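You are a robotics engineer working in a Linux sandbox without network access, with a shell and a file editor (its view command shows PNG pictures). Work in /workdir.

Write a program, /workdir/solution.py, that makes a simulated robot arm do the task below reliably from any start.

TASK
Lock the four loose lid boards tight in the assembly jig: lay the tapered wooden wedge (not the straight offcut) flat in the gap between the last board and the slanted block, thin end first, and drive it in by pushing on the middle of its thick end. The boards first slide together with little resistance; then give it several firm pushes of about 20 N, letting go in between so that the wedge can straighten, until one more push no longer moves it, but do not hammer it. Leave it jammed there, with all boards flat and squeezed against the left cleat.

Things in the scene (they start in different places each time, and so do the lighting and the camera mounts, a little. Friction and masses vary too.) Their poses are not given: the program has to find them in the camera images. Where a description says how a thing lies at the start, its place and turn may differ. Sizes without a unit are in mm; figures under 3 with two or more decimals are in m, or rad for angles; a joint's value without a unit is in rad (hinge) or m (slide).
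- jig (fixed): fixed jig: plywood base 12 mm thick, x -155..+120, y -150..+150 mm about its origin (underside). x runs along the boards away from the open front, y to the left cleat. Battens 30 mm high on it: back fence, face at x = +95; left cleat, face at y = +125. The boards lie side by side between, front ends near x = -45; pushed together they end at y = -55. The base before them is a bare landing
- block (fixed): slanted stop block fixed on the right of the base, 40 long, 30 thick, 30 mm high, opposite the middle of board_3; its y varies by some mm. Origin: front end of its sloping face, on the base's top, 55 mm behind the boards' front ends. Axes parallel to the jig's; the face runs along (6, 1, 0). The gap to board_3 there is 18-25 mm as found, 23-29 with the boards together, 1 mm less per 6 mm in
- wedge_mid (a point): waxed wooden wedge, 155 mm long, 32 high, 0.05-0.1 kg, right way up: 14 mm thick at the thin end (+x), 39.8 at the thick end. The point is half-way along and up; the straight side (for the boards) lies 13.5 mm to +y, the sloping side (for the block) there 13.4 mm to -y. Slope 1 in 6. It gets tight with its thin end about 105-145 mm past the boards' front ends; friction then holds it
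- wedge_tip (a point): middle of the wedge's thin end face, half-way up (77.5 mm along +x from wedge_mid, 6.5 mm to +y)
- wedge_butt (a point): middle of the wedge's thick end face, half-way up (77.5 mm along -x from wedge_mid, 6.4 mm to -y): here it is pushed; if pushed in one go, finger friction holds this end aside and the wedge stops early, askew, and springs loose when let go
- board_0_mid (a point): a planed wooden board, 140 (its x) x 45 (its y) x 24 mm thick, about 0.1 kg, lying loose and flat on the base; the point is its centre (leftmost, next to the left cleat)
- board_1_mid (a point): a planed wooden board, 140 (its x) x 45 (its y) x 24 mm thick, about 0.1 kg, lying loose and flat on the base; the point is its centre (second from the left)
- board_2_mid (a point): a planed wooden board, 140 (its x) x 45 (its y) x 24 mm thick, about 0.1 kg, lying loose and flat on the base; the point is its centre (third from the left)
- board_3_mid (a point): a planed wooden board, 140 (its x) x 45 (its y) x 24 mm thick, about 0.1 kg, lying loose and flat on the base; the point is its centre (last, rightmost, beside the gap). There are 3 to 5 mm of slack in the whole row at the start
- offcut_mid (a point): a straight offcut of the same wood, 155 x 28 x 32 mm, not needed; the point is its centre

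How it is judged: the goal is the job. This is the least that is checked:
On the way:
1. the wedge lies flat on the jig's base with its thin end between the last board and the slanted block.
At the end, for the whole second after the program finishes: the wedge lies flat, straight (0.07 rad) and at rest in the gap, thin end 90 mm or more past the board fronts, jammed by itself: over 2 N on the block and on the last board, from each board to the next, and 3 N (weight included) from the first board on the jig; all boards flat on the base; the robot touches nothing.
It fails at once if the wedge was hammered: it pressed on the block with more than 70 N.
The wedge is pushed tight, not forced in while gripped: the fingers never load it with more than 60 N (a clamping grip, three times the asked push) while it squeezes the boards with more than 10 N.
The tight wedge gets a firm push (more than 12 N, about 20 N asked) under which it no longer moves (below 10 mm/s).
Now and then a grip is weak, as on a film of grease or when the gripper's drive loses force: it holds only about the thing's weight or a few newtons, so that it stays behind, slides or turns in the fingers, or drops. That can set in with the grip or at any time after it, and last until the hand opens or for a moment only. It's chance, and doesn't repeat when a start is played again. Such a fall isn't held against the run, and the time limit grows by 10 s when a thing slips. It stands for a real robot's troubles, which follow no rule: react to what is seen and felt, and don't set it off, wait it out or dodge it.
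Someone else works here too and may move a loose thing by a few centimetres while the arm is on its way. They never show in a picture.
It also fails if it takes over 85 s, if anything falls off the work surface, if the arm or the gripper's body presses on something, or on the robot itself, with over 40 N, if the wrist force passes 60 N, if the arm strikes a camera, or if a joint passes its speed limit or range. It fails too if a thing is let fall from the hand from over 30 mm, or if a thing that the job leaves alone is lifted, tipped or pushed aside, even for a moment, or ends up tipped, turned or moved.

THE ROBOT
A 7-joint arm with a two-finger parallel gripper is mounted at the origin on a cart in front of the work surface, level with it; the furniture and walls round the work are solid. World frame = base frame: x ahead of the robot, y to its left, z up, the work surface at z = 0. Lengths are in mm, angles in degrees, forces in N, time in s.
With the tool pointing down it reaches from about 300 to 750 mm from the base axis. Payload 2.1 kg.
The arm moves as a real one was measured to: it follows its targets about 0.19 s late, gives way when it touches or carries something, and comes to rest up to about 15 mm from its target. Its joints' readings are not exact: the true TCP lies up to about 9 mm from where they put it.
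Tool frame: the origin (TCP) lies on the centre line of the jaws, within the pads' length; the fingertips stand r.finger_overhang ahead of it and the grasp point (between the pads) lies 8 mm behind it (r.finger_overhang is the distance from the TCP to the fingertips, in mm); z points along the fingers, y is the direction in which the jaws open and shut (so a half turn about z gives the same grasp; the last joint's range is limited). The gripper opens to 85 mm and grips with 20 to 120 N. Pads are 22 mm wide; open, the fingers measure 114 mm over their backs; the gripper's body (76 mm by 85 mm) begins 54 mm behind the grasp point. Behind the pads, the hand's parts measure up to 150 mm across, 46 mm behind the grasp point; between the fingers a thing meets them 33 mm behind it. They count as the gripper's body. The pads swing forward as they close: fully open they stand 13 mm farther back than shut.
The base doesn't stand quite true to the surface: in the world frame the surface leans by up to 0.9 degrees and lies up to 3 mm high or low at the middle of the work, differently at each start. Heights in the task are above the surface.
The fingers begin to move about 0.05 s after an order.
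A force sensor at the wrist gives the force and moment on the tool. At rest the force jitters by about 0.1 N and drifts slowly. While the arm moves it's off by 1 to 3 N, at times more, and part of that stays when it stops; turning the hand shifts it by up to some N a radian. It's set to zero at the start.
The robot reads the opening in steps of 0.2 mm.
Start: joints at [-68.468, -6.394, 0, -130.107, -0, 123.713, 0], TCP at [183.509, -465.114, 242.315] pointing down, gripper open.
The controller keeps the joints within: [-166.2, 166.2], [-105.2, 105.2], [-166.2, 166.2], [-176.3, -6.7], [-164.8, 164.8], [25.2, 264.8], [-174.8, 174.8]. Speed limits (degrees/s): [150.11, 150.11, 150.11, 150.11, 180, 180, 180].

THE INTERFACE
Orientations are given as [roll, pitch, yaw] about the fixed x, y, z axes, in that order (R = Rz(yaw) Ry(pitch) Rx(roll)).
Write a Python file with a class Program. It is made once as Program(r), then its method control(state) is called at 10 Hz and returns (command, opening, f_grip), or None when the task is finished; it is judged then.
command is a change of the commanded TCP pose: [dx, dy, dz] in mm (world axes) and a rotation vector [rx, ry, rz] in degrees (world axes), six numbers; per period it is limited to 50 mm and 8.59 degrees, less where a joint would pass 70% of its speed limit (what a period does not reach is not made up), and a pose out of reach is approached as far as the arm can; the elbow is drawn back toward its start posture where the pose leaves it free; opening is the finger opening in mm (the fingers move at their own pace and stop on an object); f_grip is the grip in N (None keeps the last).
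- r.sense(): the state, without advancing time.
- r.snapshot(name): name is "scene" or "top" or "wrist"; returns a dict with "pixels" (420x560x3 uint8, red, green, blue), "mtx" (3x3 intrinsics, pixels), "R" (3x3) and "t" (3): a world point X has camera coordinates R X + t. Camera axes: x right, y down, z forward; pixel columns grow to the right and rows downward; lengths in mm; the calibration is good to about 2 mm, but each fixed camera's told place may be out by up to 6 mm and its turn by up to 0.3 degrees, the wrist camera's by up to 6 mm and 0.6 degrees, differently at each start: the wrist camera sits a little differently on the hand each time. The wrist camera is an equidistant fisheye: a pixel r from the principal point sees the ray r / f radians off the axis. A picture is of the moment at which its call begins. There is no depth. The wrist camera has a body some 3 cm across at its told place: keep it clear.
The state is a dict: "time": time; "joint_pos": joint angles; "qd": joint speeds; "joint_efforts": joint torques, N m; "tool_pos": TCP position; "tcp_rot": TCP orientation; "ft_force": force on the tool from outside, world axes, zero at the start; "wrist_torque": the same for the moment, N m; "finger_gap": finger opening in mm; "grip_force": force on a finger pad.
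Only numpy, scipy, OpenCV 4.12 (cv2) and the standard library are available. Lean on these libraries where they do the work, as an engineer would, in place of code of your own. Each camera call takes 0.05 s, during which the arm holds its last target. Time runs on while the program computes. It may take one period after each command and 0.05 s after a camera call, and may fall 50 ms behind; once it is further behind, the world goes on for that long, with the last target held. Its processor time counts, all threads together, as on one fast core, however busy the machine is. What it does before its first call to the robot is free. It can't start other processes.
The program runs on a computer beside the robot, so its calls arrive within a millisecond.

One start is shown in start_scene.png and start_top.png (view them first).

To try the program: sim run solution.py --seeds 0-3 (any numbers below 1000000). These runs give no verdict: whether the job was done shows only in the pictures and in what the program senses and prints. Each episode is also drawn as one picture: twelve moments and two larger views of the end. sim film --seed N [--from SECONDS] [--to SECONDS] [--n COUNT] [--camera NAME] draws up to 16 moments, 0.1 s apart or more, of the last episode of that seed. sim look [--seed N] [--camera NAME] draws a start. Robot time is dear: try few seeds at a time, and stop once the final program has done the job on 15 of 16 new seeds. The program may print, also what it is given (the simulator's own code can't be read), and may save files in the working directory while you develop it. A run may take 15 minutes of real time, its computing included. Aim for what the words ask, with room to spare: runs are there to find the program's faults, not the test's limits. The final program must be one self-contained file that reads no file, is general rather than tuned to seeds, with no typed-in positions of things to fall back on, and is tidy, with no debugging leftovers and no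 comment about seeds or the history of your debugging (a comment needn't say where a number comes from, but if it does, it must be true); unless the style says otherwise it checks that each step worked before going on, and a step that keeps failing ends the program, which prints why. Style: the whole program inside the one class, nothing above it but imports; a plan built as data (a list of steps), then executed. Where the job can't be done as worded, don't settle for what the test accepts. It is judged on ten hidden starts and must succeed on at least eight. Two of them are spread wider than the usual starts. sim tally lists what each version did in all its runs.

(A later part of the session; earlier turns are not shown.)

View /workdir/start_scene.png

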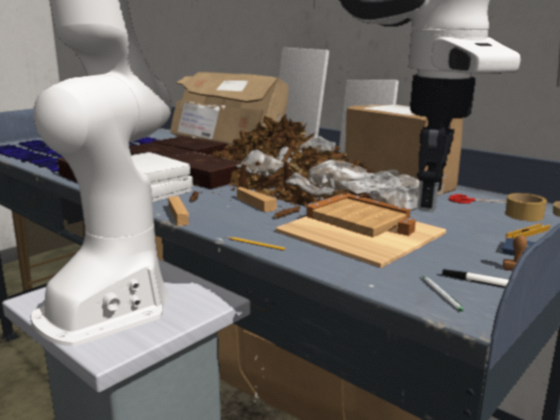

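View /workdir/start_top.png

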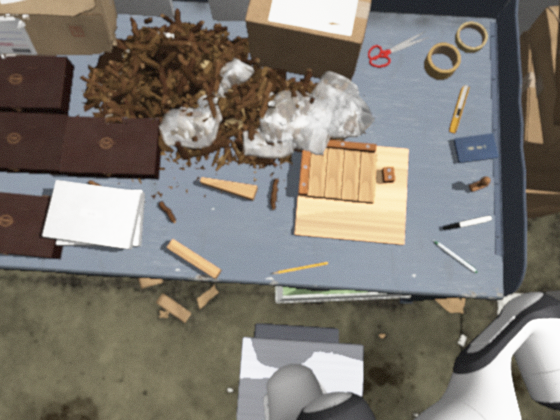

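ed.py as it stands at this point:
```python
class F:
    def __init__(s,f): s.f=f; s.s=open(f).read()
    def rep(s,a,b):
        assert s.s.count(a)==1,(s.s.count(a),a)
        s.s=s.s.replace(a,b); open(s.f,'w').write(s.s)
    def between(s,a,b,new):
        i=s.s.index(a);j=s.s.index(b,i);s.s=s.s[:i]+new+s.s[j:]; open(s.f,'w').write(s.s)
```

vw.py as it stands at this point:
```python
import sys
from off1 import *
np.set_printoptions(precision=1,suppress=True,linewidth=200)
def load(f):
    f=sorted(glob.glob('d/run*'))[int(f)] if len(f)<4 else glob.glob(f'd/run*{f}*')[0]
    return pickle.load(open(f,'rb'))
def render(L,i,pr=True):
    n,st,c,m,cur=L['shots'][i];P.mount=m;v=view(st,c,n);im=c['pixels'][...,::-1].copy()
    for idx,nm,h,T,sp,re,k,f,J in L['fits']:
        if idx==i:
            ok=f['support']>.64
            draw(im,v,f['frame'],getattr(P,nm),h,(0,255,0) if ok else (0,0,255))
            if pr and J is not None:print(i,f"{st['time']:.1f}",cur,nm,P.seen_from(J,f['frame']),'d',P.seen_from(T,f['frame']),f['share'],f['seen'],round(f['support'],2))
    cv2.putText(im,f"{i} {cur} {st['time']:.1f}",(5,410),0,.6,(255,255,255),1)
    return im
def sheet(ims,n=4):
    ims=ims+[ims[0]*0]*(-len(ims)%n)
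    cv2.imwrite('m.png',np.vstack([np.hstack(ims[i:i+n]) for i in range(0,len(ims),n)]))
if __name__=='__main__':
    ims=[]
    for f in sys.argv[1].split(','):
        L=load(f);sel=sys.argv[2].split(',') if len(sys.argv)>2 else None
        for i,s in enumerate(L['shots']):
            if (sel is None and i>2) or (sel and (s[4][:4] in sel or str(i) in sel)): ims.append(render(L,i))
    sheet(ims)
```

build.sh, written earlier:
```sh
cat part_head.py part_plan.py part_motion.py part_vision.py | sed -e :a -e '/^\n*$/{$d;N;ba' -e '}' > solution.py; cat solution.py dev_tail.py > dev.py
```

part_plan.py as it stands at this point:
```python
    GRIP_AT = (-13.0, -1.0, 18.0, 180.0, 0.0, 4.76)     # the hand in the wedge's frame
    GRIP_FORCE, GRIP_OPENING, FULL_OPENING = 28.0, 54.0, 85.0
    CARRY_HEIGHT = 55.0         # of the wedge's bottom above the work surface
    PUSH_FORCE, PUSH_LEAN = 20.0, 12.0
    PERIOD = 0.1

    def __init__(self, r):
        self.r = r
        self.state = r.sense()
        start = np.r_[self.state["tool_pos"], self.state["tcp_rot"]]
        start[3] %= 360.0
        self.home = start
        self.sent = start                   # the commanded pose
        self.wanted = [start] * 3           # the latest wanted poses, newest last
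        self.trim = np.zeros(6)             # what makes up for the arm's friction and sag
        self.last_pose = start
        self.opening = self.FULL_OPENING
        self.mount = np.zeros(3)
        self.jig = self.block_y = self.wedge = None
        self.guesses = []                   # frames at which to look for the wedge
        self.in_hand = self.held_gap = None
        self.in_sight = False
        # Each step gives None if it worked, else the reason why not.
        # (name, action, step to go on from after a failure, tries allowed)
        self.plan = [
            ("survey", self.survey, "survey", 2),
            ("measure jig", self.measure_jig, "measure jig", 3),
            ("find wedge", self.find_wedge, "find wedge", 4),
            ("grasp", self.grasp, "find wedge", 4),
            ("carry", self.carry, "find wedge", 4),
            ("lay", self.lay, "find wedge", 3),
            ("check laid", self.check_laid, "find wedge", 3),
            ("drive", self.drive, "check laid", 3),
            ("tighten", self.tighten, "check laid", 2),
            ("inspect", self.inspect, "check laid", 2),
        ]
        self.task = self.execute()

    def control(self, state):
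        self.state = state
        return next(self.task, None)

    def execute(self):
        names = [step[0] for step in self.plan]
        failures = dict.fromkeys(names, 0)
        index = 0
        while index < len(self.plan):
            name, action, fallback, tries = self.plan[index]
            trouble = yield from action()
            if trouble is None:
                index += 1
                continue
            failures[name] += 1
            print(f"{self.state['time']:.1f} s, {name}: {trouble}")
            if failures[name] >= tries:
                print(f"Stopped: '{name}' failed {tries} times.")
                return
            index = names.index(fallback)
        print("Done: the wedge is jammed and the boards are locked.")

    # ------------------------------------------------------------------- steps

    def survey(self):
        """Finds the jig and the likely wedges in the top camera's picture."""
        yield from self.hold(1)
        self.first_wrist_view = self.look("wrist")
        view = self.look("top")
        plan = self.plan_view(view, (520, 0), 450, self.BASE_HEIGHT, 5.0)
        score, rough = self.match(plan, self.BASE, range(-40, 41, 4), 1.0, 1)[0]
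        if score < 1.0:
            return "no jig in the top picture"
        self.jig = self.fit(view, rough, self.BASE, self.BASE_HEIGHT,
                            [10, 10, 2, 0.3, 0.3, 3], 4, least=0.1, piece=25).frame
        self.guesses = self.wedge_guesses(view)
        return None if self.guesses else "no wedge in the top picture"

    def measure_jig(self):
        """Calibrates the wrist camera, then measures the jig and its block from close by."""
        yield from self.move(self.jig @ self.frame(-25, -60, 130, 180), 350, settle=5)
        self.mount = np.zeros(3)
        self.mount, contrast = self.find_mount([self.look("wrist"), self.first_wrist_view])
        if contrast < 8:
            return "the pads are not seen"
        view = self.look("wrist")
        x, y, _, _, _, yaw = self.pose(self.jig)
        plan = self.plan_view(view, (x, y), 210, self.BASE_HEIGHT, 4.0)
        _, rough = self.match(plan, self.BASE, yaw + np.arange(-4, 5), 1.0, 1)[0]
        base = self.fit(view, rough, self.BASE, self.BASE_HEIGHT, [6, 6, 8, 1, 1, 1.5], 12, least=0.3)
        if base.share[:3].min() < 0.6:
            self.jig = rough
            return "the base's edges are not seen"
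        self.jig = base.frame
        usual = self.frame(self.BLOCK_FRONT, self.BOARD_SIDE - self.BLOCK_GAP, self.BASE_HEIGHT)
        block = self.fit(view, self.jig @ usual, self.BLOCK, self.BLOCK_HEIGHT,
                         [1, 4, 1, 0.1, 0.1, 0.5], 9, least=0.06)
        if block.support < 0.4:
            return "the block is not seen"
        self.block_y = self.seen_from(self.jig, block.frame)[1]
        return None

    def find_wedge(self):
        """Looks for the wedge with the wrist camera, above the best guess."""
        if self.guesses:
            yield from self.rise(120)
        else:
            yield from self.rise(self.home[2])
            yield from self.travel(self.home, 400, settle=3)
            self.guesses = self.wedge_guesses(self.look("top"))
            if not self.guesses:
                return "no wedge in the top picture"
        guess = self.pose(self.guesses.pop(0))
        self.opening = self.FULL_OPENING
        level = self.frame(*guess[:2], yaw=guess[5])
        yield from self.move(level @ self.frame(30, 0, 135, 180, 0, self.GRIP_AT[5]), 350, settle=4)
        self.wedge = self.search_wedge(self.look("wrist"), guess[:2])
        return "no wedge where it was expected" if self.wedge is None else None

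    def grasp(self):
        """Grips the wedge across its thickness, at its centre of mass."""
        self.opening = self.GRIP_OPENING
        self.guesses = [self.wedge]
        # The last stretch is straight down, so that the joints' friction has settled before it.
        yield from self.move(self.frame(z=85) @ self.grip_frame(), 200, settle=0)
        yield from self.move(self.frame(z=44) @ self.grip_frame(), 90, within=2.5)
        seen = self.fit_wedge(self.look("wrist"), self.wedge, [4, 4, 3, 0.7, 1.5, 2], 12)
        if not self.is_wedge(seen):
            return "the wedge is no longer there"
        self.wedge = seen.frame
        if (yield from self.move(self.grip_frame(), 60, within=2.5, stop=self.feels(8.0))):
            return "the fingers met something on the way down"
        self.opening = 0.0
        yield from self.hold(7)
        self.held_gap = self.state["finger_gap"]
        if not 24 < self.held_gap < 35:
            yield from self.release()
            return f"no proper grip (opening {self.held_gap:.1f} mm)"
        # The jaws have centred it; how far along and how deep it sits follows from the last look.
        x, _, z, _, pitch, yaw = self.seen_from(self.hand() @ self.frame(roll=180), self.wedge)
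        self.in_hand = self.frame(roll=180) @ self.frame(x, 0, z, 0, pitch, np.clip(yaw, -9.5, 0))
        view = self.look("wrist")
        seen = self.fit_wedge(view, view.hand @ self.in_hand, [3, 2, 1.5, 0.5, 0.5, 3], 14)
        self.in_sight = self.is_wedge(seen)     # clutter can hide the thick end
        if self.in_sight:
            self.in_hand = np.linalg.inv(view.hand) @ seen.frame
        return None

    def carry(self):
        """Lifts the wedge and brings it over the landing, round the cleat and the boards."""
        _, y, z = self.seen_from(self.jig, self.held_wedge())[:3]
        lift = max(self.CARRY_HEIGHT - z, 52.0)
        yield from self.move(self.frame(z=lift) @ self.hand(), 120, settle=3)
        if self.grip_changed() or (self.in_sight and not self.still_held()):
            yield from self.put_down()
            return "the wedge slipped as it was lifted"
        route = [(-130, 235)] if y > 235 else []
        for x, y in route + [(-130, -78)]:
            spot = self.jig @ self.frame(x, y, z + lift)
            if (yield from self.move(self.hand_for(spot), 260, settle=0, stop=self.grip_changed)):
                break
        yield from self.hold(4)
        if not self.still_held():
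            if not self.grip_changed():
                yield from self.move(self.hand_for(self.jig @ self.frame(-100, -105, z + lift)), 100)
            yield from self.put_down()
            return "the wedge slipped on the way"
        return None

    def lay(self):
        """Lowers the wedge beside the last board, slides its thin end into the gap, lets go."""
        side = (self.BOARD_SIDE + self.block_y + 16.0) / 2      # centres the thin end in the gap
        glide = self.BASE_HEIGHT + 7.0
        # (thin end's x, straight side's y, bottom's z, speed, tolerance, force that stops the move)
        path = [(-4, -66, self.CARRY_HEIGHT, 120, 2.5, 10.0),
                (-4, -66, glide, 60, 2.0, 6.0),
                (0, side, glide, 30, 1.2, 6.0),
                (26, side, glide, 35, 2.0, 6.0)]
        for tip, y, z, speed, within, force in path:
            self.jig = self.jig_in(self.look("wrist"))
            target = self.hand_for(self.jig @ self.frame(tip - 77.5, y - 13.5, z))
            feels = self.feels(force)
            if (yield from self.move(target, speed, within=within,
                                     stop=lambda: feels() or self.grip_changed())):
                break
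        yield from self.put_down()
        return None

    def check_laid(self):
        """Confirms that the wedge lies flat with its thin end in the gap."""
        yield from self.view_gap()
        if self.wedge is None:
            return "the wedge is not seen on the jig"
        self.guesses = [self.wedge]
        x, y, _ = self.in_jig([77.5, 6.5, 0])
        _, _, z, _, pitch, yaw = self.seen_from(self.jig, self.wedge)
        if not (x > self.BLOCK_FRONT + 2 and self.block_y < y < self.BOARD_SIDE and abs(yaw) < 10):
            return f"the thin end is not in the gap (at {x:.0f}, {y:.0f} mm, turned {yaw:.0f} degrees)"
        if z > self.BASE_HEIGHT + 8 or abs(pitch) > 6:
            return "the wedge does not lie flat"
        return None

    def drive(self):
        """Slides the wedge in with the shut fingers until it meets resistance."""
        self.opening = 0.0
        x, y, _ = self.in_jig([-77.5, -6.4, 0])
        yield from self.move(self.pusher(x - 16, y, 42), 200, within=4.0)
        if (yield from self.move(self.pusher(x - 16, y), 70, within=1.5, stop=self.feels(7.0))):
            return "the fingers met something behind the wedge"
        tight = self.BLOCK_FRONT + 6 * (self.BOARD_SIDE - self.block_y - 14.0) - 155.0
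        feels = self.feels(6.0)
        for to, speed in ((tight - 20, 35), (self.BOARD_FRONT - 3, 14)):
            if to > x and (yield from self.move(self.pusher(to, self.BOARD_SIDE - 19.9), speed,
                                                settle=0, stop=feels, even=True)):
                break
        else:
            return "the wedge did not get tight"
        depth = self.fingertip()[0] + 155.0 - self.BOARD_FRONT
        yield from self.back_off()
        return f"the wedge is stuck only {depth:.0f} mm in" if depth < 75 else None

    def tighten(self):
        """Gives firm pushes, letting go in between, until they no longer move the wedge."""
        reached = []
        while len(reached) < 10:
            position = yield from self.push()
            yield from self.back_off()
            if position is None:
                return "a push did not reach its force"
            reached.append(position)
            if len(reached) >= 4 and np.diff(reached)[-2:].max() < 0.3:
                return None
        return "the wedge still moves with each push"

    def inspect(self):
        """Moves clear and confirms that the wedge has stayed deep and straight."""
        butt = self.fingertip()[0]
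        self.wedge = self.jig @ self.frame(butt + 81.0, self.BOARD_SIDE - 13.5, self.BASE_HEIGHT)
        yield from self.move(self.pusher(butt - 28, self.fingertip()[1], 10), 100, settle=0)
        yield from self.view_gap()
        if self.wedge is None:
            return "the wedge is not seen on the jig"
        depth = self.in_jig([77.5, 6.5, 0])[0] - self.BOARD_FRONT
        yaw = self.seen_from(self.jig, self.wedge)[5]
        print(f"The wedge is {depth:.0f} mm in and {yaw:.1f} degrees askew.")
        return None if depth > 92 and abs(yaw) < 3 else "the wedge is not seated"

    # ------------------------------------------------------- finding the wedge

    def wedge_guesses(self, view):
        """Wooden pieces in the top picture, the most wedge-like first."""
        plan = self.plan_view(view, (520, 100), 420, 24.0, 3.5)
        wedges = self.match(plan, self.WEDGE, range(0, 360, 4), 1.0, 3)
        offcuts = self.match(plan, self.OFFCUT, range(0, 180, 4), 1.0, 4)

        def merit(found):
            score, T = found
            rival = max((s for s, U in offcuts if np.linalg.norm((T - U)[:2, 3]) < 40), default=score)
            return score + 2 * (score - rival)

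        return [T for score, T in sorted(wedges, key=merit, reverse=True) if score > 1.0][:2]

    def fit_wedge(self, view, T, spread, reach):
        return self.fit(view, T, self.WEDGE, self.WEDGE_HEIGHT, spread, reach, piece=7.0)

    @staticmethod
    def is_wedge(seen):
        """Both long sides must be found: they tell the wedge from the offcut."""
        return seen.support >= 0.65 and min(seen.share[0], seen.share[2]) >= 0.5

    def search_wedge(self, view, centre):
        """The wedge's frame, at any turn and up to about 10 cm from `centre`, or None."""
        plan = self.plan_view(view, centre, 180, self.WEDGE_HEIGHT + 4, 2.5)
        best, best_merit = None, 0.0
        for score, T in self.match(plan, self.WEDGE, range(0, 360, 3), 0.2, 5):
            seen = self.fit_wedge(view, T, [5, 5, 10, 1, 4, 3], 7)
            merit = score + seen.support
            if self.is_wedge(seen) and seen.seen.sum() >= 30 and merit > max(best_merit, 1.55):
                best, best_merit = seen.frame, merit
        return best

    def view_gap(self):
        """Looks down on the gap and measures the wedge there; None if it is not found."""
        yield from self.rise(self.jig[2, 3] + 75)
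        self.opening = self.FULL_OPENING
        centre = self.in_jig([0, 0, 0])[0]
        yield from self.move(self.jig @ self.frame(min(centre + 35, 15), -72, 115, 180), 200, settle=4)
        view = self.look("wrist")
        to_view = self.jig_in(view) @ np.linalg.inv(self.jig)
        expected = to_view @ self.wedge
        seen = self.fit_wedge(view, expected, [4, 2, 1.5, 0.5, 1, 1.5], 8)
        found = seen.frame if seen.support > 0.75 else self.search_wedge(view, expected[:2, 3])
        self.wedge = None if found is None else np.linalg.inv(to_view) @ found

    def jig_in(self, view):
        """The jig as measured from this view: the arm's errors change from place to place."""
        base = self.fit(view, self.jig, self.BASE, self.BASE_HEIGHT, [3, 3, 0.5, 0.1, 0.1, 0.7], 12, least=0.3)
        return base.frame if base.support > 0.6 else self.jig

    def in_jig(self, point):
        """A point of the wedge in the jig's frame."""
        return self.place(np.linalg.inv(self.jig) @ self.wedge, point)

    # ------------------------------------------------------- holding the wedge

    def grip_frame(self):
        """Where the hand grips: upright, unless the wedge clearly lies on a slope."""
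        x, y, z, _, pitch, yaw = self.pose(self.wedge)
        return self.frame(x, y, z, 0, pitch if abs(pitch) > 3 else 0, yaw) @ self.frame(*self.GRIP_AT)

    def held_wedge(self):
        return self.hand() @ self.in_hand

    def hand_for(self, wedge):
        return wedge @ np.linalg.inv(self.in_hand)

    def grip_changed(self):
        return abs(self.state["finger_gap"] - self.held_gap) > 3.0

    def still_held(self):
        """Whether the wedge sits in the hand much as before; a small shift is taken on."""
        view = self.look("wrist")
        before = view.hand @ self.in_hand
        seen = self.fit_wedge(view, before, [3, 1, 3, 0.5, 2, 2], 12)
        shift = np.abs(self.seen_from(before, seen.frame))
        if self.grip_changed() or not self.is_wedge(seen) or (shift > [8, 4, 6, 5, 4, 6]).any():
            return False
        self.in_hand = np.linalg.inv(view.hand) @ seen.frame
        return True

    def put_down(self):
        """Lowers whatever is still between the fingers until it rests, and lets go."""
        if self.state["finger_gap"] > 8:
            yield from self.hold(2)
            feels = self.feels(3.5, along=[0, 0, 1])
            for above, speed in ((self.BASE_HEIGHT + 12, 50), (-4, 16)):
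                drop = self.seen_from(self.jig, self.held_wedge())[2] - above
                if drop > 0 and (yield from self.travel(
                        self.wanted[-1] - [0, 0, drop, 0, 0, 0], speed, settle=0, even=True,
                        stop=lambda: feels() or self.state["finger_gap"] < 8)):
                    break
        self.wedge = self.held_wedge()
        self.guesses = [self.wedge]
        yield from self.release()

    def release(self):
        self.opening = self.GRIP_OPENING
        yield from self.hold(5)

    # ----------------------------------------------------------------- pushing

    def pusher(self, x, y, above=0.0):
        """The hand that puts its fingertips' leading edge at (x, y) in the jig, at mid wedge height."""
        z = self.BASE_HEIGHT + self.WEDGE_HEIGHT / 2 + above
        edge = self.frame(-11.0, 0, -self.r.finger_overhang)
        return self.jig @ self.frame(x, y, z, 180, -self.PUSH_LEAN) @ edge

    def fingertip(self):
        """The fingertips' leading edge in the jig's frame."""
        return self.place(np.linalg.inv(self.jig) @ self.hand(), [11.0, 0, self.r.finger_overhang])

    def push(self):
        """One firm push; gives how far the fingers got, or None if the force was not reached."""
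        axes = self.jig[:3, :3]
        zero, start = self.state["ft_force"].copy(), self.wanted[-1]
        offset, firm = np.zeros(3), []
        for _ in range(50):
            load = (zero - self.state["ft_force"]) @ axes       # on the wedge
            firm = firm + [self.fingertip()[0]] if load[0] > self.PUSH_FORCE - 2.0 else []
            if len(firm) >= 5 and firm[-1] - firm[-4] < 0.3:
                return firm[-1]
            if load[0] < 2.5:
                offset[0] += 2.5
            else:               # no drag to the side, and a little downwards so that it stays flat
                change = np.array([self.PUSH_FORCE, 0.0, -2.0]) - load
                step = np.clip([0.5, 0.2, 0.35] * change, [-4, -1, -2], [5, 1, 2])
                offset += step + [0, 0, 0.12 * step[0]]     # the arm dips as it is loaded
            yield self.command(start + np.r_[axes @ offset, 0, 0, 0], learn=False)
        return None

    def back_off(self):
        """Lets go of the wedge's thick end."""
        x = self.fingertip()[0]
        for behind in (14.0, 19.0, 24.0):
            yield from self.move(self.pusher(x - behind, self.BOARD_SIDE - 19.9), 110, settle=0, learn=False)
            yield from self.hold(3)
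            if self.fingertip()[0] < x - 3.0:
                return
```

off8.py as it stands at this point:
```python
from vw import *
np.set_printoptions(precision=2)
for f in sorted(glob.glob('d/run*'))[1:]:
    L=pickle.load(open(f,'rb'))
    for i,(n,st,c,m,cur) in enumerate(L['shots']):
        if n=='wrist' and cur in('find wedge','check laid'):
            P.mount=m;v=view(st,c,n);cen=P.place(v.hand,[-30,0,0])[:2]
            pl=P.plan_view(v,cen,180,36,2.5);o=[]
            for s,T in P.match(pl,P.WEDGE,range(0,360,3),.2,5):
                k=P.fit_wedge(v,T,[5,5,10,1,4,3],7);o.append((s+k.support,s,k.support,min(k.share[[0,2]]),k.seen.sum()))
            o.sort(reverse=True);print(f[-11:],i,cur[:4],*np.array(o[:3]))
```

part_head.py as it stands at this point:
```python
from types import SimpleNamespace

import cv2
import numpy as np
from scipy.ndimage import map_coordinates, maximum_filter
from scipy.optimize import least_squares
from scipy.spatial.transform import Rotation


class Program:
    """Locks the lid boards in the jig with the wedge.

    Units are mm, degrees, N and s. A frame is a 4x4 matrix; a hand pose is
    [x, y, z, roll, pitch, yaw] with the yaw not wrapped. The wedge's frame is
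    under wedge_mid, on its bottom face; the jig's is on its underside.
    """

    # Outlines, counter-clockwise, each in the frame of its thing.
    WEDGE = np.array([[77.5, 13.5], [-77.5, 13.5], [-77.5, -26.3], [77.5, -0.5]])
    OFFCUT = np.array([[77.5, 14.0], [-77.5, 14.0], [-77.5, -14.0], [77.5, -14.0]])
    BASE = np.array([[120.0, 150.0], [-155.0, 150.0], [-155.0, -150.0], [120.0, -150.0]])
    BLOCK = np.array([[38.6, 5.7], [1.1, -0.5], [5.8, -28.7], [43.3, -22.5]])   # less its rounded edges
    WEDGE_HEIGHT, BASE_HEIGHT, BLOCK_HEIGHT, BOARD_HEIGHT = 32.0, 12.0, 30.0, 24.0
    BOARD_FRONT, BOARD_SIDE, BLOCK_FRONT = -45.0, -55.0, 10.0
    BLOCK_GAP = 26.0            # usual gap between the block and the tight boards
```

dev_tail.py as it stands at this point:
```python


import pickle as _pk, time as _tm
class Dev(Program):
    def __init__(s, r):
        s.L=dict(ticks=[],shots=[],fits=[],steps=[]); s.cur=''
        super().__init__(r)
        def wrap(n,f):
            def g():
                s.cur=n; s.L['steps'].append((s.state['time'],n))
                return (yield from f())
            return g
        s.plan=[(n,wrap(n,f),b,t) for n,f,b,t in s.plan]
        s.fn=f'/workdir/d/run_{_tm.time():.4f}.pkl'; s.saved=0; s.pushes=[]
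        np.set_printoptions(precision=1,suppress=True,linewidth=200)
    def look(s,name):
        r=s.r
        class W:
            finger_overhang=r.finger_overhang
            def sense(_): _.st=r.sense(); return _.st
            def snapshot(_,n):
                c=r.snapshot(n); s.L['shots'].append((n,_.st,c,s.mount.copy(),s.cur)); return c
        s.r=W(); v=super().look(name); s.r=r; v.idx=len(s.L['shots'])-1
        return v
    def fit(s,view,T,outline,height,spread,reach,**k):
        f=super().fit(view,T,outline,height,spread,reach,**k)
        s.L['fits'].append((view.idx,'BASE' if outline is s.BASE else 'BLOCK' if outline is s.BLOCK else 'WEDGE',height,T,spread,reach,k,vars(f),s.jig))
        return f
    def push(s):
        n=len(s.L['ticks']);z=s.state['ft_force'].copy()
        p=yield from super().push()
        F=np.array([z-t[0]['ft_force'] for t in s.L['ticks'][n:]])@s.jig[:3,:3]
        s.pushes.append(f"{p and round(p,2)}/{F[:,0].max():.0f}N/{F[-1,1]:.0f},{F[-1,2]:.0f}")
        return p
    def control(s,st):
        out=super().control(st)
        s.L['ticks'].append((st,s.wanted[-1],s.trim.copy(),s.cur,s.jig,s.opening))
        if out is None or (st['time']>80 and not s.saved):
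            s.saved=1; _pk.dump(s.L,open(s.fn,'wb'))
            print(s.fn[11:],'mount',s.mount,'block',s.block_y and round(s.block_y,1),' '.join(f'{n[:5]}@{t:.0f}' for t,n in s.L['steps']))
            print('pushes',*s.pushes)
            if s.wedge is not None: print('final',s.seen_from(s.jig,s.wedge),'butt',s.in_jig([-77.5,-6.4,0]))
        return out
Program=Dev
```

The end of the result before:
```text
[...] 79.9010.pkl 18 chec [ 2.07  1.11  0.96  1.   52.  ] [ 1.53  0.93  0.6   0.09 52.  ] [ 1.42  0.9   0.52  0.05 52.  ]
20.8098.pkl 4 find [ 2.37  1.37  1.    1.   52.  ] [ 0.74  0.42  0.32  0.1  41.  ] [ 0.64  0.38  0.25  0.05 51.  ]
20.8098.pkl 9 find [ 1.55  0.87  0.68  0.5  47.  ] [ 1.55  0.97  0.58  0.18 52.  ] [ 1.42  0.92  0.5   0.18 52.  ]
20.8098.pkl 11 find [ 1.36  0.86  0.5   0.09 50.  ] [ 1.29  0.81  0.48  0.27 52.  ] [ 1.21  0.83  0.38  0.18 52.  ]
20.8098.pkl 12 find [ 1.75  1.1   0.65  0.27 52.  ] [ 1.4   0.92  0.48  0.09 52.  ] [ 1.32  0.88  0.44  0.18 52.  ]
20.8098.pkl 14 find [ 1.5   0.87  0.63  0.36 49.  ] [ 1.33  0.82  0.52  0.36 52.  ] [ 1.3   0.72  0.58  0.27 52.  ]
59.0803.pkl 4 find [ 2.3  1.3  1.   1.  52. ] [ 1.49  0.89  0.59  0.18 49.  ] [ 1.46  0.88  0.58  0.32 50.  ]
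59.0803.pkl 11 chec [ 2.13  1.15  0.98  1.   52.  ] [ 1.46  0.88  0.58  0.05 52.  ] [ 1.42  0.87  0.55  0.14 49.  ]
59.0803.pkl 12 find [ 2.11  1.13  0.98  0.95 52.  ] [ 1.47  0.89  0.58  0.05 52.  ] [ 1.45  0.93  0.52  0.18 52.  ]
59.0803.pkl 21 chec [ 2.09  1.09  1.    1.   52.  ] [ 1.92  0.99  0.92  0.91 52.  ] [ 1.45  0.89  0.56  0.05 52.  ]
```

```bash
cd /workdir; python3 - <<'E'
from ed import F
p=F('part_plan.py')
p.between("    def fit_wedge(","    def view_gap(",'''    def fit_wedge(self, view, T, spread, reach):
        """Fits the wedge; `sure` says that both long sides were found, unlike on the offcut.

        Over the jig its edges are faint, so they must be nearly complete. Elsewhere
        they are strong, but clutter may hide a part of them.
        """
        least, needed = (0.015, 0.65) if self.over_jig(T, 30) else (0.12, 0.42)
        seen = self.fit(view, T, self.WEDGE, self.WEDGE_HEIGHT, spread, reach, least, piece=7.0)
        seen.sure = seen.support >= needed and min(seen.share[0], seen.share[2]) >= 0.85 * needed
        return seen

    def over_jig(self, T, margin):
        xy = self.seen_from(self.jig, T)[:2]
        return (xy > self.BASE.min(0) - margin).all() and (xy < self.BASE.max(0) + margin).all()

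    def search_wedge(self, view, centre):
        """The wedge's frame, at any turn and up to about 10 cm from `centre`, or None."""
        plan = self.plan_view(view, centre, 180, self.WEDGE_HEIGHT + 4, 2.5)
        best, best_merit = None, 1.3
        for score, T in self.match(plan, self.WEDGE, range(0, 360, 3), 0.2, 5):
            seen = self.fit_wedge(view, T, [5, 5, 10, 1, 4, 3], 7)
            merit = score + seen.support - 0.4 * self.over_jig(T, 30)
            if seen.sure and seen.seen.sum() >= 30 and merit > best_merit:
                best, best_merit = seen.frame, merit
        return best

''')
p.s=p.s.replace("self.is_wedge(seen)","seen.sure");p.rep("seen.frame if seen.support > 0.75","seen.frame if seen.support > 0.75")
E
sh build.sh; cat > off8.py <<'E'
from vw import *
np.set_printoptions(precision=2)
for f in sorted(glob.glob('d/run*'))[1:]:
    L=pickle.load(open(f,'rb'));P.jig=L['ticks'][-1][4]
    for i,(n,st,c,m,cur) in enumerate(L['shots']):
        if n=='wrist' and cur in('find wedge',):
            P.mount=m;v=view(st,c,n);cen=P.place(v.hand,[-30,0,0])[:2]
            pl=P.plan_view(v,cen,180,36,2.5);o=[]
            for s,T in P.match(pl,P.WEDGE,range(0,360,3),.2,5):
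                k=P.fit_wedge(v,T,[5,5,10,1,4,3],7);o.append((s+k.support-.4*P.over_jig(T,30),k.support,min(k.share[[0,2]]),k.sure))
            o.sort(reverse=True);print(f[-11:],i,cur[:4],*np.array(o[:3]))
    o=[]
    for idx,nm,h,T,sp,re,k,ff,J in L['fits']:
        n,st,c,m,cur=L['shots'][idx]
        if nm=='WEDGE' and cur in('grasp','carry'):
            P.mount=m;k=P.fit_wedge(view(st,c,n),T,sp,re);o.append(f"{cur[0]} {k.support:.2f}/{min(k.share[[0,2]]):.2f}")
    print('      ',*o)
E
python3 off8.py
```

```text
3821.20.pkl 4 find [2.2 1.  1.  1. ] [1.19 0.49 0.16 0.  ] [1.08 0.4  0.32 0.  ]
       g 0.84/0.90 g 0.82/0.93 g 0.63/0.71 c 0.78/1.00 c 1.00/1.00
3821.24.pkl 4 find [2.28 1.   1.   1.  ] [1.09 0.44 0.23 0.  ] [1.02 0.41 0.18 0.  ]
       g 1.00/1.00 g 1.00/1.00 g 1.00/1.00 c 1.00/1.00 c 0.90/0.86
3821.28.pkl 4 find [2.27 1.   1.   1.  ] [1.02 0.42 0.18 0.  ] [1.   0.38 0.27 0.  ]
       g 1.00/1.00 g 1.00/1.00 g 1.00/1.00 c 1.00/1.00 c 1.00/1.00
3931.52.pkl 4 find [2.31 1.   1.   1.  ] [0.65 0.32 0.14 0.  ] [0.46 0.13 0.09 0.  ]
       g 1.00/1.00 g 1.00/1.00 c 1.00/1.00 c 0.95/0.88
3931.69.pkl 4 find [2.27 1.   1.   1.  ] [1.67 0.59 0.18 0.  ] [1.13 0.44 0.27 0.  ]
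       g 1.00/1.00 g 1.00/1.00 c 1.00/1.00 c 1.00/1.00
3931.75.pkl 4 find [1.55 0.75 0.82 1.  ] [1.54 0.88 0.95 1.  ] [0.83 0.32 0.19 0.  ]
       g 0.59/0.63 g 0.23/0.00 c 0.77/1.00
3966.60.pkl 4 find [2.24 1.   1.   1.  ] [1.33 0.44 0.09 0.  ] [1.14 0.44 0.27 0.  ]
       g 1.00/1.00 g 1.00/1.00 c 1.00/1.00 c 1.00/1.00
3966.61.pkl 4 find [2.27 1.   1.   1.  ] [1.   0.37 0.2  0.  ] [0.8  0.37 0.27 0.  ]
       g 1.00/1.00 g 1.00/1.00 c 1.00/1.00 c 1.00/1.00
3968.99.pkl 4 find [2.33 1.   1.   1.  ] [1.28 0.5  0.14 0.  ] [1.19 0.23 0.14 0.  ]
       g 1.00/1.00 g 1.00/1.00 c 1.00/1.00 c 1.00/1.00
3969.54.pkl 4 find [2.22 1.   1.   1.  ] [0.84 0.33 0.05 0.  ] [0.84 0.42 0.   0.  ]
       g 1.00/1.00 g 1.00/1.00 c 1.00/1.00 c 1.00/1.00
34.4528.pkl 4 find [2.33 1.   1.   1.  ] [0.89 0.36 0.05 0.  ] [0.81 0.48 0.38 1.  ]
34.4528.pkl 8 find [2.33 1.   1.   1.  ] [0.71 0.39 0.33 0.  ] [0.65 0.25 0.18 0.  ]
       g 1.00/1.00 g 1.00/1.00 c 0.65/0.00 g 1.00/1.00 g 1.00/1.00 c 1.05/1.00 c 1.00/1.00
79.9010.pkl 4 find [2.26 1.   1.   1.  ] [1.48 0.48 0.05 0.  ] [1.05 0.33 0.27 0.  ]
79.9010.pkl 9 find [2.29 1.   1.   1.  ] [1.05 0.16 0.   0.  ] [1.01 0.52 0.32 0.  ]
       g 1.00/1.00 g 1.00/1.00 c 1.00/1.00 c 0.05/0.00 g 1.00/1.00 g 1.00/1.00 c 1.00/1.00 c 1.00/1.00
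20.8098.pkl 4 find [2.37 1.   1.   1.  ] [0.49 0.07 0.   0.  ] [0.45 0.19 0.18 0.  ]
20.8098.pkl 9 find [1.51 0.54 0.09 0.  ] [1.33 0.46 0.09 0.  ] [1.02 0.5  0.18 0.  ]
20.8098.pkl 11 find [1.3  0.44 0.05 0.  ] [1.2  0.38 0.14 0.  ] [1.18 0.46 0.14 0.  ]
20.8098.pkl 12 find [1.65 0.56 0.09 0.  ] [1.   0.48 0.09 0.  ] [0.92 0.44 0.18 0.  ]
20.8098.pkl 14 find [1.36 0.49 0.14 0.  ] [1.22 0.4  0.14 0.  ] [1.16 0.44 0.09 0.  ]
       g 1.00/1.00 g 1.00/1.00 c 1.00/1.00 c 0.10/0.00
59.0803.pkl 4 find [2.3 1.  1.  1. ] [1.47 0.57 0.14 0.  ] [1.42 0.53 0.14 0.  ]
59.0803.pkl 12 find [1.71 0.98 0.95 1.  ] [1.07 0.58 0.05 0.  ] [1.05 0.52 0.18 0.  ]
       g 1.00/1.00 g 1.00/1.00 c 1.00/1.00 c 1.00/1.00 g 1.00/1.00 g 1.00/1.00 c 0.96/0.90 c 1.00/1.00
```

```bash
cd /workdir; python3 - <<'E'
from ed import F
p=F('part_plan.py')
p.rep("(-13.0, -1.0, 18.0,","(-13.0, -1.0, 20.0,")
p.rep("28.0, 54.0, 85.0","28.0, 50.0, 85.0")
p.rep("    PERIOD = 0.1\n","    WORK_AREA = (540.0, 80.0), 470.0    # centre and half width of what is searched\n    PERIOD = 0.1\n")
p.rep("self.plan_view(view, (520, 0), 450,","self.plan_view(view, *self.WORK_AREA,")
p.rep("self.plan_view(view, (520, 100), 420,","self.plan_view(view, *self.WORK_AREA,")
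p.rep("best, best_merit = None, 1.3","best, best_merit = None, 1.2")
p.rep("        self.in_sight = False\n","        self.in_sight = False               # whether the camera has seen it in the hand\n        self.first_wrist_view = None\n")
p.between("        # Each step gives None","        self.task =",'''        # Each action gives None if it worked, else the reason why not.
        # (name, action, step to go on from after a failure, tries, test for having nothing to do)
        self.plan = [
            ("survey", self.survey, "survey", 2, None),
            ("measure jig", self.measure_jig, "measure jig", 3, None),
            ("find wedge", self.find_wedge, "find wedge", 4, None),
            ("grasp", self.grasp, "find wedge", 4, self.is_laid),
            ("carry", self.carry, "find wedge", 4, self.is_laid),
            ("lay", self.lay, "find wedge", 3, self.is_laid),
            ("check laid", self.check_laid, "find wedge", 3, None),
            ("drive", self.drive, "check laid", 3, None),
            ("tighten", self.tighten, "check laid", 2, None),
            ("inspect", self.inspect, "check laid", 2, None),
        ]
''')
p.rep('''            name, action, fallback, tries = self.plan[index]
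            trouble = yield from action()
''','''            name, action, fallback, tries, needless = self.plan[index]
            trouble = None if needless and needless() else (yield from action())
''')
p.between("        yield from self.move(level @","    def grasp(",'''        for ahead in (30, 80):      # the second viewpoint sees past clutter at the thick end
            yield from self.move(level @ self.frame(ahead, 0, 135, 180, 0, self.GRIP_AT[5]), 350, settle=4)
            found = self.search_wedge(self.look("wrist"), guess[:2])
            if found is not None:
                self.wedge = found
                return None
        return "no wedge lying flat where it was expected"

''')
p.rep('''        if (yield from self.move(self.grip_frame(), 60, within=2.5, stop=self.feels(8.0))):
            return "the fingers met something on the way down"
''','''        if (yield from self.move(self.grip_frame(), 60, within=2.5, stop=self.feels(8.0))):
            if self.seen_from(self.wedge, self.hand())[2] > self.GRIP_AT[2] + 8:
                return "the fingers met something on the way down"
            yield from self.move(self.frame(z=7) @ self.hand(), 40, within=2.0)
''')
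p.between("        yield from self.view_gap()\n        if self.wedge is None:\n            return \"the wedge is not seen on the jig\"\n        self.guesses","    def drive(",'''        seen = yield from self.view_gap()
        self.guesses = [self.wedge]
        if not seen:
            return "the wedge is not seen on the jig"
        if not self.is_laid():
            x, y, _ = self.in_jig(self.TIP)
            return f"the wedge does not lie flat in the gap (thin end at {x:.0f}, {y:.0f} mm)"
        return None

''')
p.rep('''        yield from self.view_gap()
        if self.wedge is None:
''','''        if not (yield from self.view_gap()):
''')
p.rep("self.in_jig([77.5, 6.5, 0])[0]","self.in_jig(self.TIP)[0]")
p.rep("self.in_jig([-77.5, -6.4, 0])","self.in_jig(self.BUTT)")
p.between("    def view_gap(","    def jig_in(",'''    def view_gap(self):
        """Looks down on the gap and measures the wedge there; gives whether it was found."""
        yield from self.rise(self.jig[2, 3] + 75)
        self.opening = self.FULL_OPENING
        x, y, _, _, _, yaw = self.seen_from(self.jig, self.wedge)
        yield from self.move(self.jig @ self.frame(min(x + 35, 15), -72, 115, 180), 200, settle=4)
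        view = self.look("wrist")
        jig = self.jig_in(view)
        expected = jig @ self.frame(x, y, self.BASE_HEIGHT, yaw=yaw)
        seen = self.fit_wedge(view, expected, [4, 2, 1, 0.5, 1, 1.5], 8)
        found = seen.frame if seen.support > 0.75 else self.search_wedge(view, expected[:2, 3])
        if found is not None:
            self.wedge = self.jig @ np.linalg.inv(jig) @ found
        return found is not None

    def is_laid(self):
        """Whether the wedge, as last seen, lies flat with its thin end in the gap."""
        x, y, _ = self.in_jig(self.TIP)
        _, _, z, _, pitch, yaw = self.seen_from(self.jig, self.wedge)
        return (self.BLOCK_FRONT + 2 < x < self.BASE[0, 0] and self.block_y < y < self.BOARD_SIDE
                and abs(yaw) < 10 and z < self.BASE_HEIGHT + 8 and abs(pitch) < 6)

''')
p.rep('''        x, y, z, _, pitch, yaw = self.pose(self.wedge)
''','''        x, y, z, _, pitch, yaw = self.pose(self.wedge)
        if self.over_jig(self.wedge, 0):
            z += max(0.0, self.BASE_HEIGHT - self.seen_from(self.jig, self.wedge)[2])
''')
p.rep('''            feels = self.feels(3.5, along=[0, 0, 1])
            for above, speed in ((self.BASE_HEIGHT + 12, 50), (-4, 16)):
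''','''            for above, speed, force in ((self.BASE_HEIGHT + 12, 50, 6.0), (-6, 16, 3.5)):
                feels = self.feels(force, along=[0, 0, 1])
''')
h=F('part_head.py')
h.rep("    WEDGE_HEIGHT, BASE","    TIP, BUTT = (77.5, 6.5, 0.0), (-77.5, -6.4, 0.0)    # under the middles of the wedge's ends\n    WEDGE_HEIGHT, BASE")
d=F('dev_tail.py')
d.rep("[(n,wrap(n,f),b,t) for n,f,b,t in s.plan]","[(n,wrap(n,f),*b) for n,f,*b in s.plan]")
E
sh build.sh; sim run dev.py --seeds 15-22 | grep -v "picture\|final"
```

```text
seed 15: stopped at 8.01 s: the program stopped with an error, or used up its computing time (8.01 s, 2.76 s of it while the program computed)
  peaks (forces smoothed over 0.04 s; joint_speed as a share of its limit): {'wrist_N': 1.21, 'joint_speed': 0.54}
  printed:
    Traceback (most recent call last):
      File "/workdir/dev.py", line 747, in control
        out=super().control(st)
      File "/workdir/dev.py", line 69, in control
        return next(self.task, None)
      File "/workdir/dev.py", line 77, in execute
        trouble = None if needless and needless() else (yield from action())
                                                        ^^^^^^^^^^^^^^^^^^^
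      File "/workdir/dev.py", line 722, in g
        return (yield from f())
                ^^^^^^^^^^^^^^
      File "/workdir/dev.py", line 144, in find_wedge
        found = self.search_wedge(self.look("wrist"), guess[:2])
      File "/workdir/dev.py", line 311, in search_wedge
        seen = self.fit_wedge(view, T, [5, 5, 10, 1, 4, 3], 7)
      File "/workdir/dev.py", line 298, in fit_wedge
        seen = self.fit(view, T, self.WEDGE, self.WEDGE_HEIGHT, spread, reach, least, piece=7.0)
    TypeError: Dev.fit() takes 7 positional arguments but 8 were given
seed 16: stopped at 7.69 s: the program stopped with an error, or used up its computing time (7.69 s, 2.84 s of it while the program computed)
  peaks (forces smoothed over 0.04 s; joint_speed as a share of its limit): {'wrist_N': 1.3, 'joint_speed': 0.2}; upsets: ['wedge was moved 20 mm at 6.4 s']
  printed:
    Traceback (most recent call last):
      File "/workdir/dev.py", line 747, in control
        out=super().control(st)
      File "/workdir/dev.py", line 69, in control
        return next(self.task, None)
      File "/workdir/dev.py", line 77, in execute
        trouble = None if needless and needless() else (yield from action())
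                                                        ^^^^^^^^^^^^^^^^^^^
      File "/workdir/dev.py", line 722, in g
        return (yield from f())
                ^^^^^^^^^^^^^^
      File "/workdir/dev.py", line 144, in find_wedge
        found = self.search_wedge(self.look("wrist"), guess[:2])
      File "/workdir/dev.py", line 311, in search_wedge
        seen = self.fit_wedge(view, T, [5, 5, 10, 1, 4, 3], 7)
      File "/workdir/dev.py", line 298, in fit_wedge
        seen = self.fit(view, T, self.WEDGE, self.WEDGE_HEIGHT, spread, reach, least, piece=7.0)
    TypeError: Dev.fit() takes 7 positional arguments but 8 were given
seed 17: stopped at 8.10 s: the program stopped with an error, or used up its computing time (8.1 s, 2.75 s of it while the program computed)
  peaks (forces smoothed over 0.04 s; joint_speed as a share of its limit): {'wrist_N': 1.25, 'joint_speed': 0.24}
  printed:
    Traceback (most recent call last):
      File "/workdir/dev.py", line 747, in control
        out=super().control(st)
      File "/workdir/dev.py", line 69, in control
        return next(self.task, None)
      File "/workdir/dev.py", line 77, in execute
        trouble = None if needless and needless() else (yield from action())
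                                                        ^^^^^^^^^^^^^^^^^^^
      File "/workdir/dev.py", line 722, in g
        return (yield from f())
                ^^^^^^^^^^^^^^
      File "/workdir/dev.py", line 144, in find_wedge
        found = self.search_wedge(self.look("wrist"), guess[:2])
      File "/workdir/dev.py", line 311, in search_wedge
        seen = self.fit_wedge(view, T, [5, 5, 10, 1, 4, 3], 7)
      File "/workdir/dev.py", line 298, in fit_wedge
        seen = self.fit(view, T, self.WEDGE, self.WEDGE_HEIGHT, spread, reach, least, piece=7.0)
    TypeError: Dev.fit() takes 7 positional arguments but 8 were given
seed 18: stopped at 7.57 s: the program stopped with an error, or used up its computing time (7.57 s, 2.73 s of it while the program computed)
  peaks (forces smoothed over 0.04 s; joint_speed as a share of its limit): {'wrist_N': 1.32, 'joint_speed': 0.21}; upsets: ['wedge was moved 35 mm at 6.6 s']
  printed:
    Traceback (most recent call last):
      File "/workdir/dev.py", line 747, in control
        out=super().control(st)
      File "/workdir/dev.py", line 69, in control
        return next(self.task, None)
      File "/workdir/dev.py", line 77, in execute
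        trouble = None if needless and needless() else (yield from action())
                                                        ^^^^^^^^^^^^^^^^^^^
      File "/workdir/dev.py", line 722, in g
        return (yield from f())
                ^^^^^^^^^^^^^^
      File "/workdir/dev.py", line 144, in find_wedge
        found = self.search_wedge(self.look("wrist"), guess[:2])
      File "/workdir/dev.py", line 311, in search_wedge
        seen = self.fit_wedge(view, T, [5, 5, 10, 1, 4, 3], 7)
      File "/workdir/dev.py", line 298, in fit_wedge
        seen = self.fit(view, T, self.WEDGE, self.WEDGE_HEIGHT, spread, reach, least, piece=7.0)
    TypeError: Dev.fit() takes 7 positional arguments but 8 were given
seed 19: stopped at 7.43 s: the program stopped with an error, or used up its computing time (7.43 s, 2.78 s of it while the program computed)
  peaks (forces smoothed over 0.04 s; joint_speed as a share of its limit): {'wrist_N': 1.25, 'joint_speed': 0.3}
  printed:
    Traceback (most recent call last):
      File "/workdir/dev.py", line 747, in control
        out=super().control(st)
      File "/workdir/dev.py", line 69, in control
        return next(self.task, None)
      File "/workdir/dev.py", line 77, in execute
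        trouble = None if needless and needless() else (yield from action())
                                                        ^^^^^^^^^^^^^^^^^^^
      File "/workdir/dev.py", line 722, in g
        return (yield from f())
                ^^^^^^^^^^^^^^
      File "/workdir/dev.py", line 144, in find_wedge
        found = self.search_wedge(self.look("wrist"), guess[:2])
      File "/workdir/dev.py", line 311, in search_wedge
        seen = self.fit_wedge(view, T, [5, 5, 10, 1, 4, 3], 7)
      File "/workdir/dev.py", line 298, in fit_wedge
        seen = self.fit(view, T, self.WEDGE, self.WEDGE_HEIGHT, spread, reach, least, piece=7.0)
    TypeError: Dev.fit() takes 7 positional arguments but 8 were given
seed 20: stopped at 7.47 s: the program stopped with an error, or used up its computing time (7.47 s, 2.72 s of it while the program computed)
  peaks (forces smoothed over 0.04 s; joint_speed as a share of its limit): {'wrist_N': 1.29, 'joint_speed': 0.42}; upsets: ['wedge was moved 26 mm at 6.3 s']
  printed:
    Traceback (most recent call last):
      File "/workdir/dev.py", line 747, in control
        out=super().control(st)
      File "/workdir/dev.py", line 69, in control
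        return next(self.task, None)
      File "/workdir/dev.py", line 77, in execute
        trouble = None if needless and needless() else (yield from action())
                                                        ^^^^^^^^^^^^^^^^^^^
      File "/workdir/dev.py", line 722, in g
        return (yield from f())
                ^^^^^^^^^^^^^^
      File "/workdir/dev.py", line 144, in find_wedge
        found = self.search_wedge(self.look("wrist"), guess[:2])
      File "/workdir/dev.py", line 311, in search_wedge
        seen = self.fit_wedge(view, T, [5, 5, 10, 1, 4, 3], 7)
      File "/workdir/dev.py", line 298, in fit_wedge
        seen = self.fit(view, T, self.WEDGE, self.WEDGE_HEIGHT, spread, reach, least, piece=7.0)
    TypeError: Dev.fit() takes 7 positional arguments but 8 were given
seed 21: stopped at 7.68 s: the program stopped with an error, or used up its computing time (7.68 s, 2.83 s of it while the program computed)
  peaks (forces smoothed over 0.04 s; joint_speed as a share of its limit): {'wrist_N': 1.33, 'joint_speed': 0.42}
  printed:
    Traceback (most recent call last):
      File "/workdir/dev.py", line 747, in control
        out=super().control(st)
      File "/workdir/dev.py", line 69, in control
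        return next(self.task, None)
      File "/workdir/dev.py", line 77, in execute
        trouble = None if needless and needless() else (yield from action())
                                                        ^^^^^^^^^^^^^^^^^^^
      File "/workdir/dev.py", line 722, in g
        return (yield from f())
                ^^^^^^^^^^^^^^
      File "/workdir/dev.py", line 144, in find_wedge
        found = self.search_wedge(self.look("wrist"), guess[:2])
      File "/workdir/dev.py", line 311, in search_wedge
        seen = self.fit_wedge(view, T, [5, 5, 10, 1, 4, 3], 7)
      File "/workdir/dev.py", line 298, in fit_wedge
        seen = self.fit(view, T, self.WEDGE, self.WEDGE_HEIGHT, spread, reach, least, piece=7.0)
    TypeError: Dev.fit() takes 7 positional arguments but 8 were given
seed 22: stopped at 8.07 s: the program stopped with an error, or used up its computing time (8.07 s, 2.82 s of it while the program computed)
  peaks (forces smoothed over 0.04 s; joint_speed as a share of its limit): {'wrist_N': 1.22, 'joint_speed': 0.53}
  printed:
    Traceback (most recent call last):
      File "/workdir/dev.py", line 747, in control
        out=super().control(st)
      File "/workdir/dev.py", line 69, in control
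        return next(self.task, None)
      File "/workdir/dev.py", line 77, in execute
        trouble = None if needless and needless() else (yield from action())
                                                        ^^^^^^^^^^^^^^^^^^^
      File "/workdir/dev.py", line 722, in g
        return (yield from f())
                ^^^^^^^^^^^^^^
      File "/workdir/dev.py", line 144, in find_wedge
        found = self.search_wedge(self.look("wrist"), guess[:2])
      File "/workdir/dev.py", line 311, in search_wedge
        seen = self.fit_wedge(view, T, [5, 5, 10, 1, 4, 3], 7)
      File "/workdir/dev.py", line 298, in fit_wedge
        seen = self.fit(view, T, self.WEDGE, self.WEDGE_HEIGHT, spread, reach, least, piece=7.0)
    TypeError: Dev.fit() takes 7 positional arguments but 8 were given
8 run
```

```bash
cd /workdir; sed -i 's/spread, reach, least, piece=7.0)/spread, reach, least=least, piece=7.0)/' part_plan.py; sh build.sh
cat > off9.py <<'E'
from vw import *
ims=[]
for f in sorted(glob.glob('d/p0*')):
    d=pickle.load(open(f,'rb'));v=view(d['st'],d['top'],'top');t=time.time();g=P.wedge_guesses(v)
    print(round(time.time()-t,2),*[P.pose(T)[[0,1,5]] for T in g])
    im=cv2.resize(d['top']['pixels'][...,::-1],None,fx=1.5,fy=1.5);draw(im,v,g[0],P.WEDGE,32,(255,0,0),1.5);ims.append(im[200:420,180:500])
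sheet(ims,5)
E
python3 off9.py; sim run dev.py --seeds 15-15
```

View /workdir/m.png

```text
2.04 [584.5 296.   52. ] [ 696.5 -117.  -100. ]
2.03 [535.5 159.5 -72. ] [444.5 401.  164. ]
2.06 [570.5 198.  120. ] [451.5 341.5  12. ]
2.09 [ 476.   194.5 -148. ] [567. 338.  32.]
2.03 [563.5 184.  176. ] [581. 184. 172.]
2.15 [406. 359.  20.] [574.  320.5  68. ]
2.22 [514.5 240.   32. ] [479.5 320.5  16. ]
2.15 [395.5 352.  168. ] [567.  187.5 180. ]
2.07 [497.  376.5 176. ] [507.5 163.   12. ]
2.08 [563.5 222.5 136. ] [402.5 338.  108. ]
2.09 [ 451.5  341.5 -160. ] [ 686.  -113.5 -100. ]
2.1 [ 388.5  362.5 -176. ] [ 556.5  327.5 -128. ]
2.06 [511. 289.  84.] [378. 338. -40.]
2.04 [462. 275. 176.] [616. 170. -64.]
2.06 [493.5 317.   -4. ] [ 511.   180.5 -152. ]
2.08 [ 416.5  261.  -124. ] [637.  180.5  72. ]
2.09 [504.  292.5  36. ] [581.  166.5 -96. ]
2.12 [441.  285.5 128. ] [556.5 299.5 112. ]
2.03 [476.  313.5  -8. ] [539. 170. -76.]
1.99 [514.5 261.  -28. ] [598.5 285.5 -52. ]
seed 15: ran (46.43 s, 3.57 s of it while the program computed)
  peaks (forces smoothed over 0.04 s; joint_speed as a share of its limit): {'wrist_N': 19.53, 'joint_speed': 0.54}
  printed:
    The wedge is 135 mm in and -0.0 degrees askew.
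    Done: the wedge is jammed and the boards are locked.
    run_1799224600.1609.pkl mount [-0.9  6.8 -2.5] block -82.8 surve@0 measu@0 find @5 grasp@8 carry@12 lay@17 check@22 drive@24 tight@30 inspe@43
    pushes -63.48/19N/1,-3 -63.5/19N/0,-3 -63.51/19N/0,-3 -63.52/19N/1,-3
    final [ 12.5 -69.3   8.3   0.1   1.1  -0. ] butt [-65.  -75.7   9.7]
seed 15 drawn, picture: /workdir/pics/film_49_15.png
1 run
```

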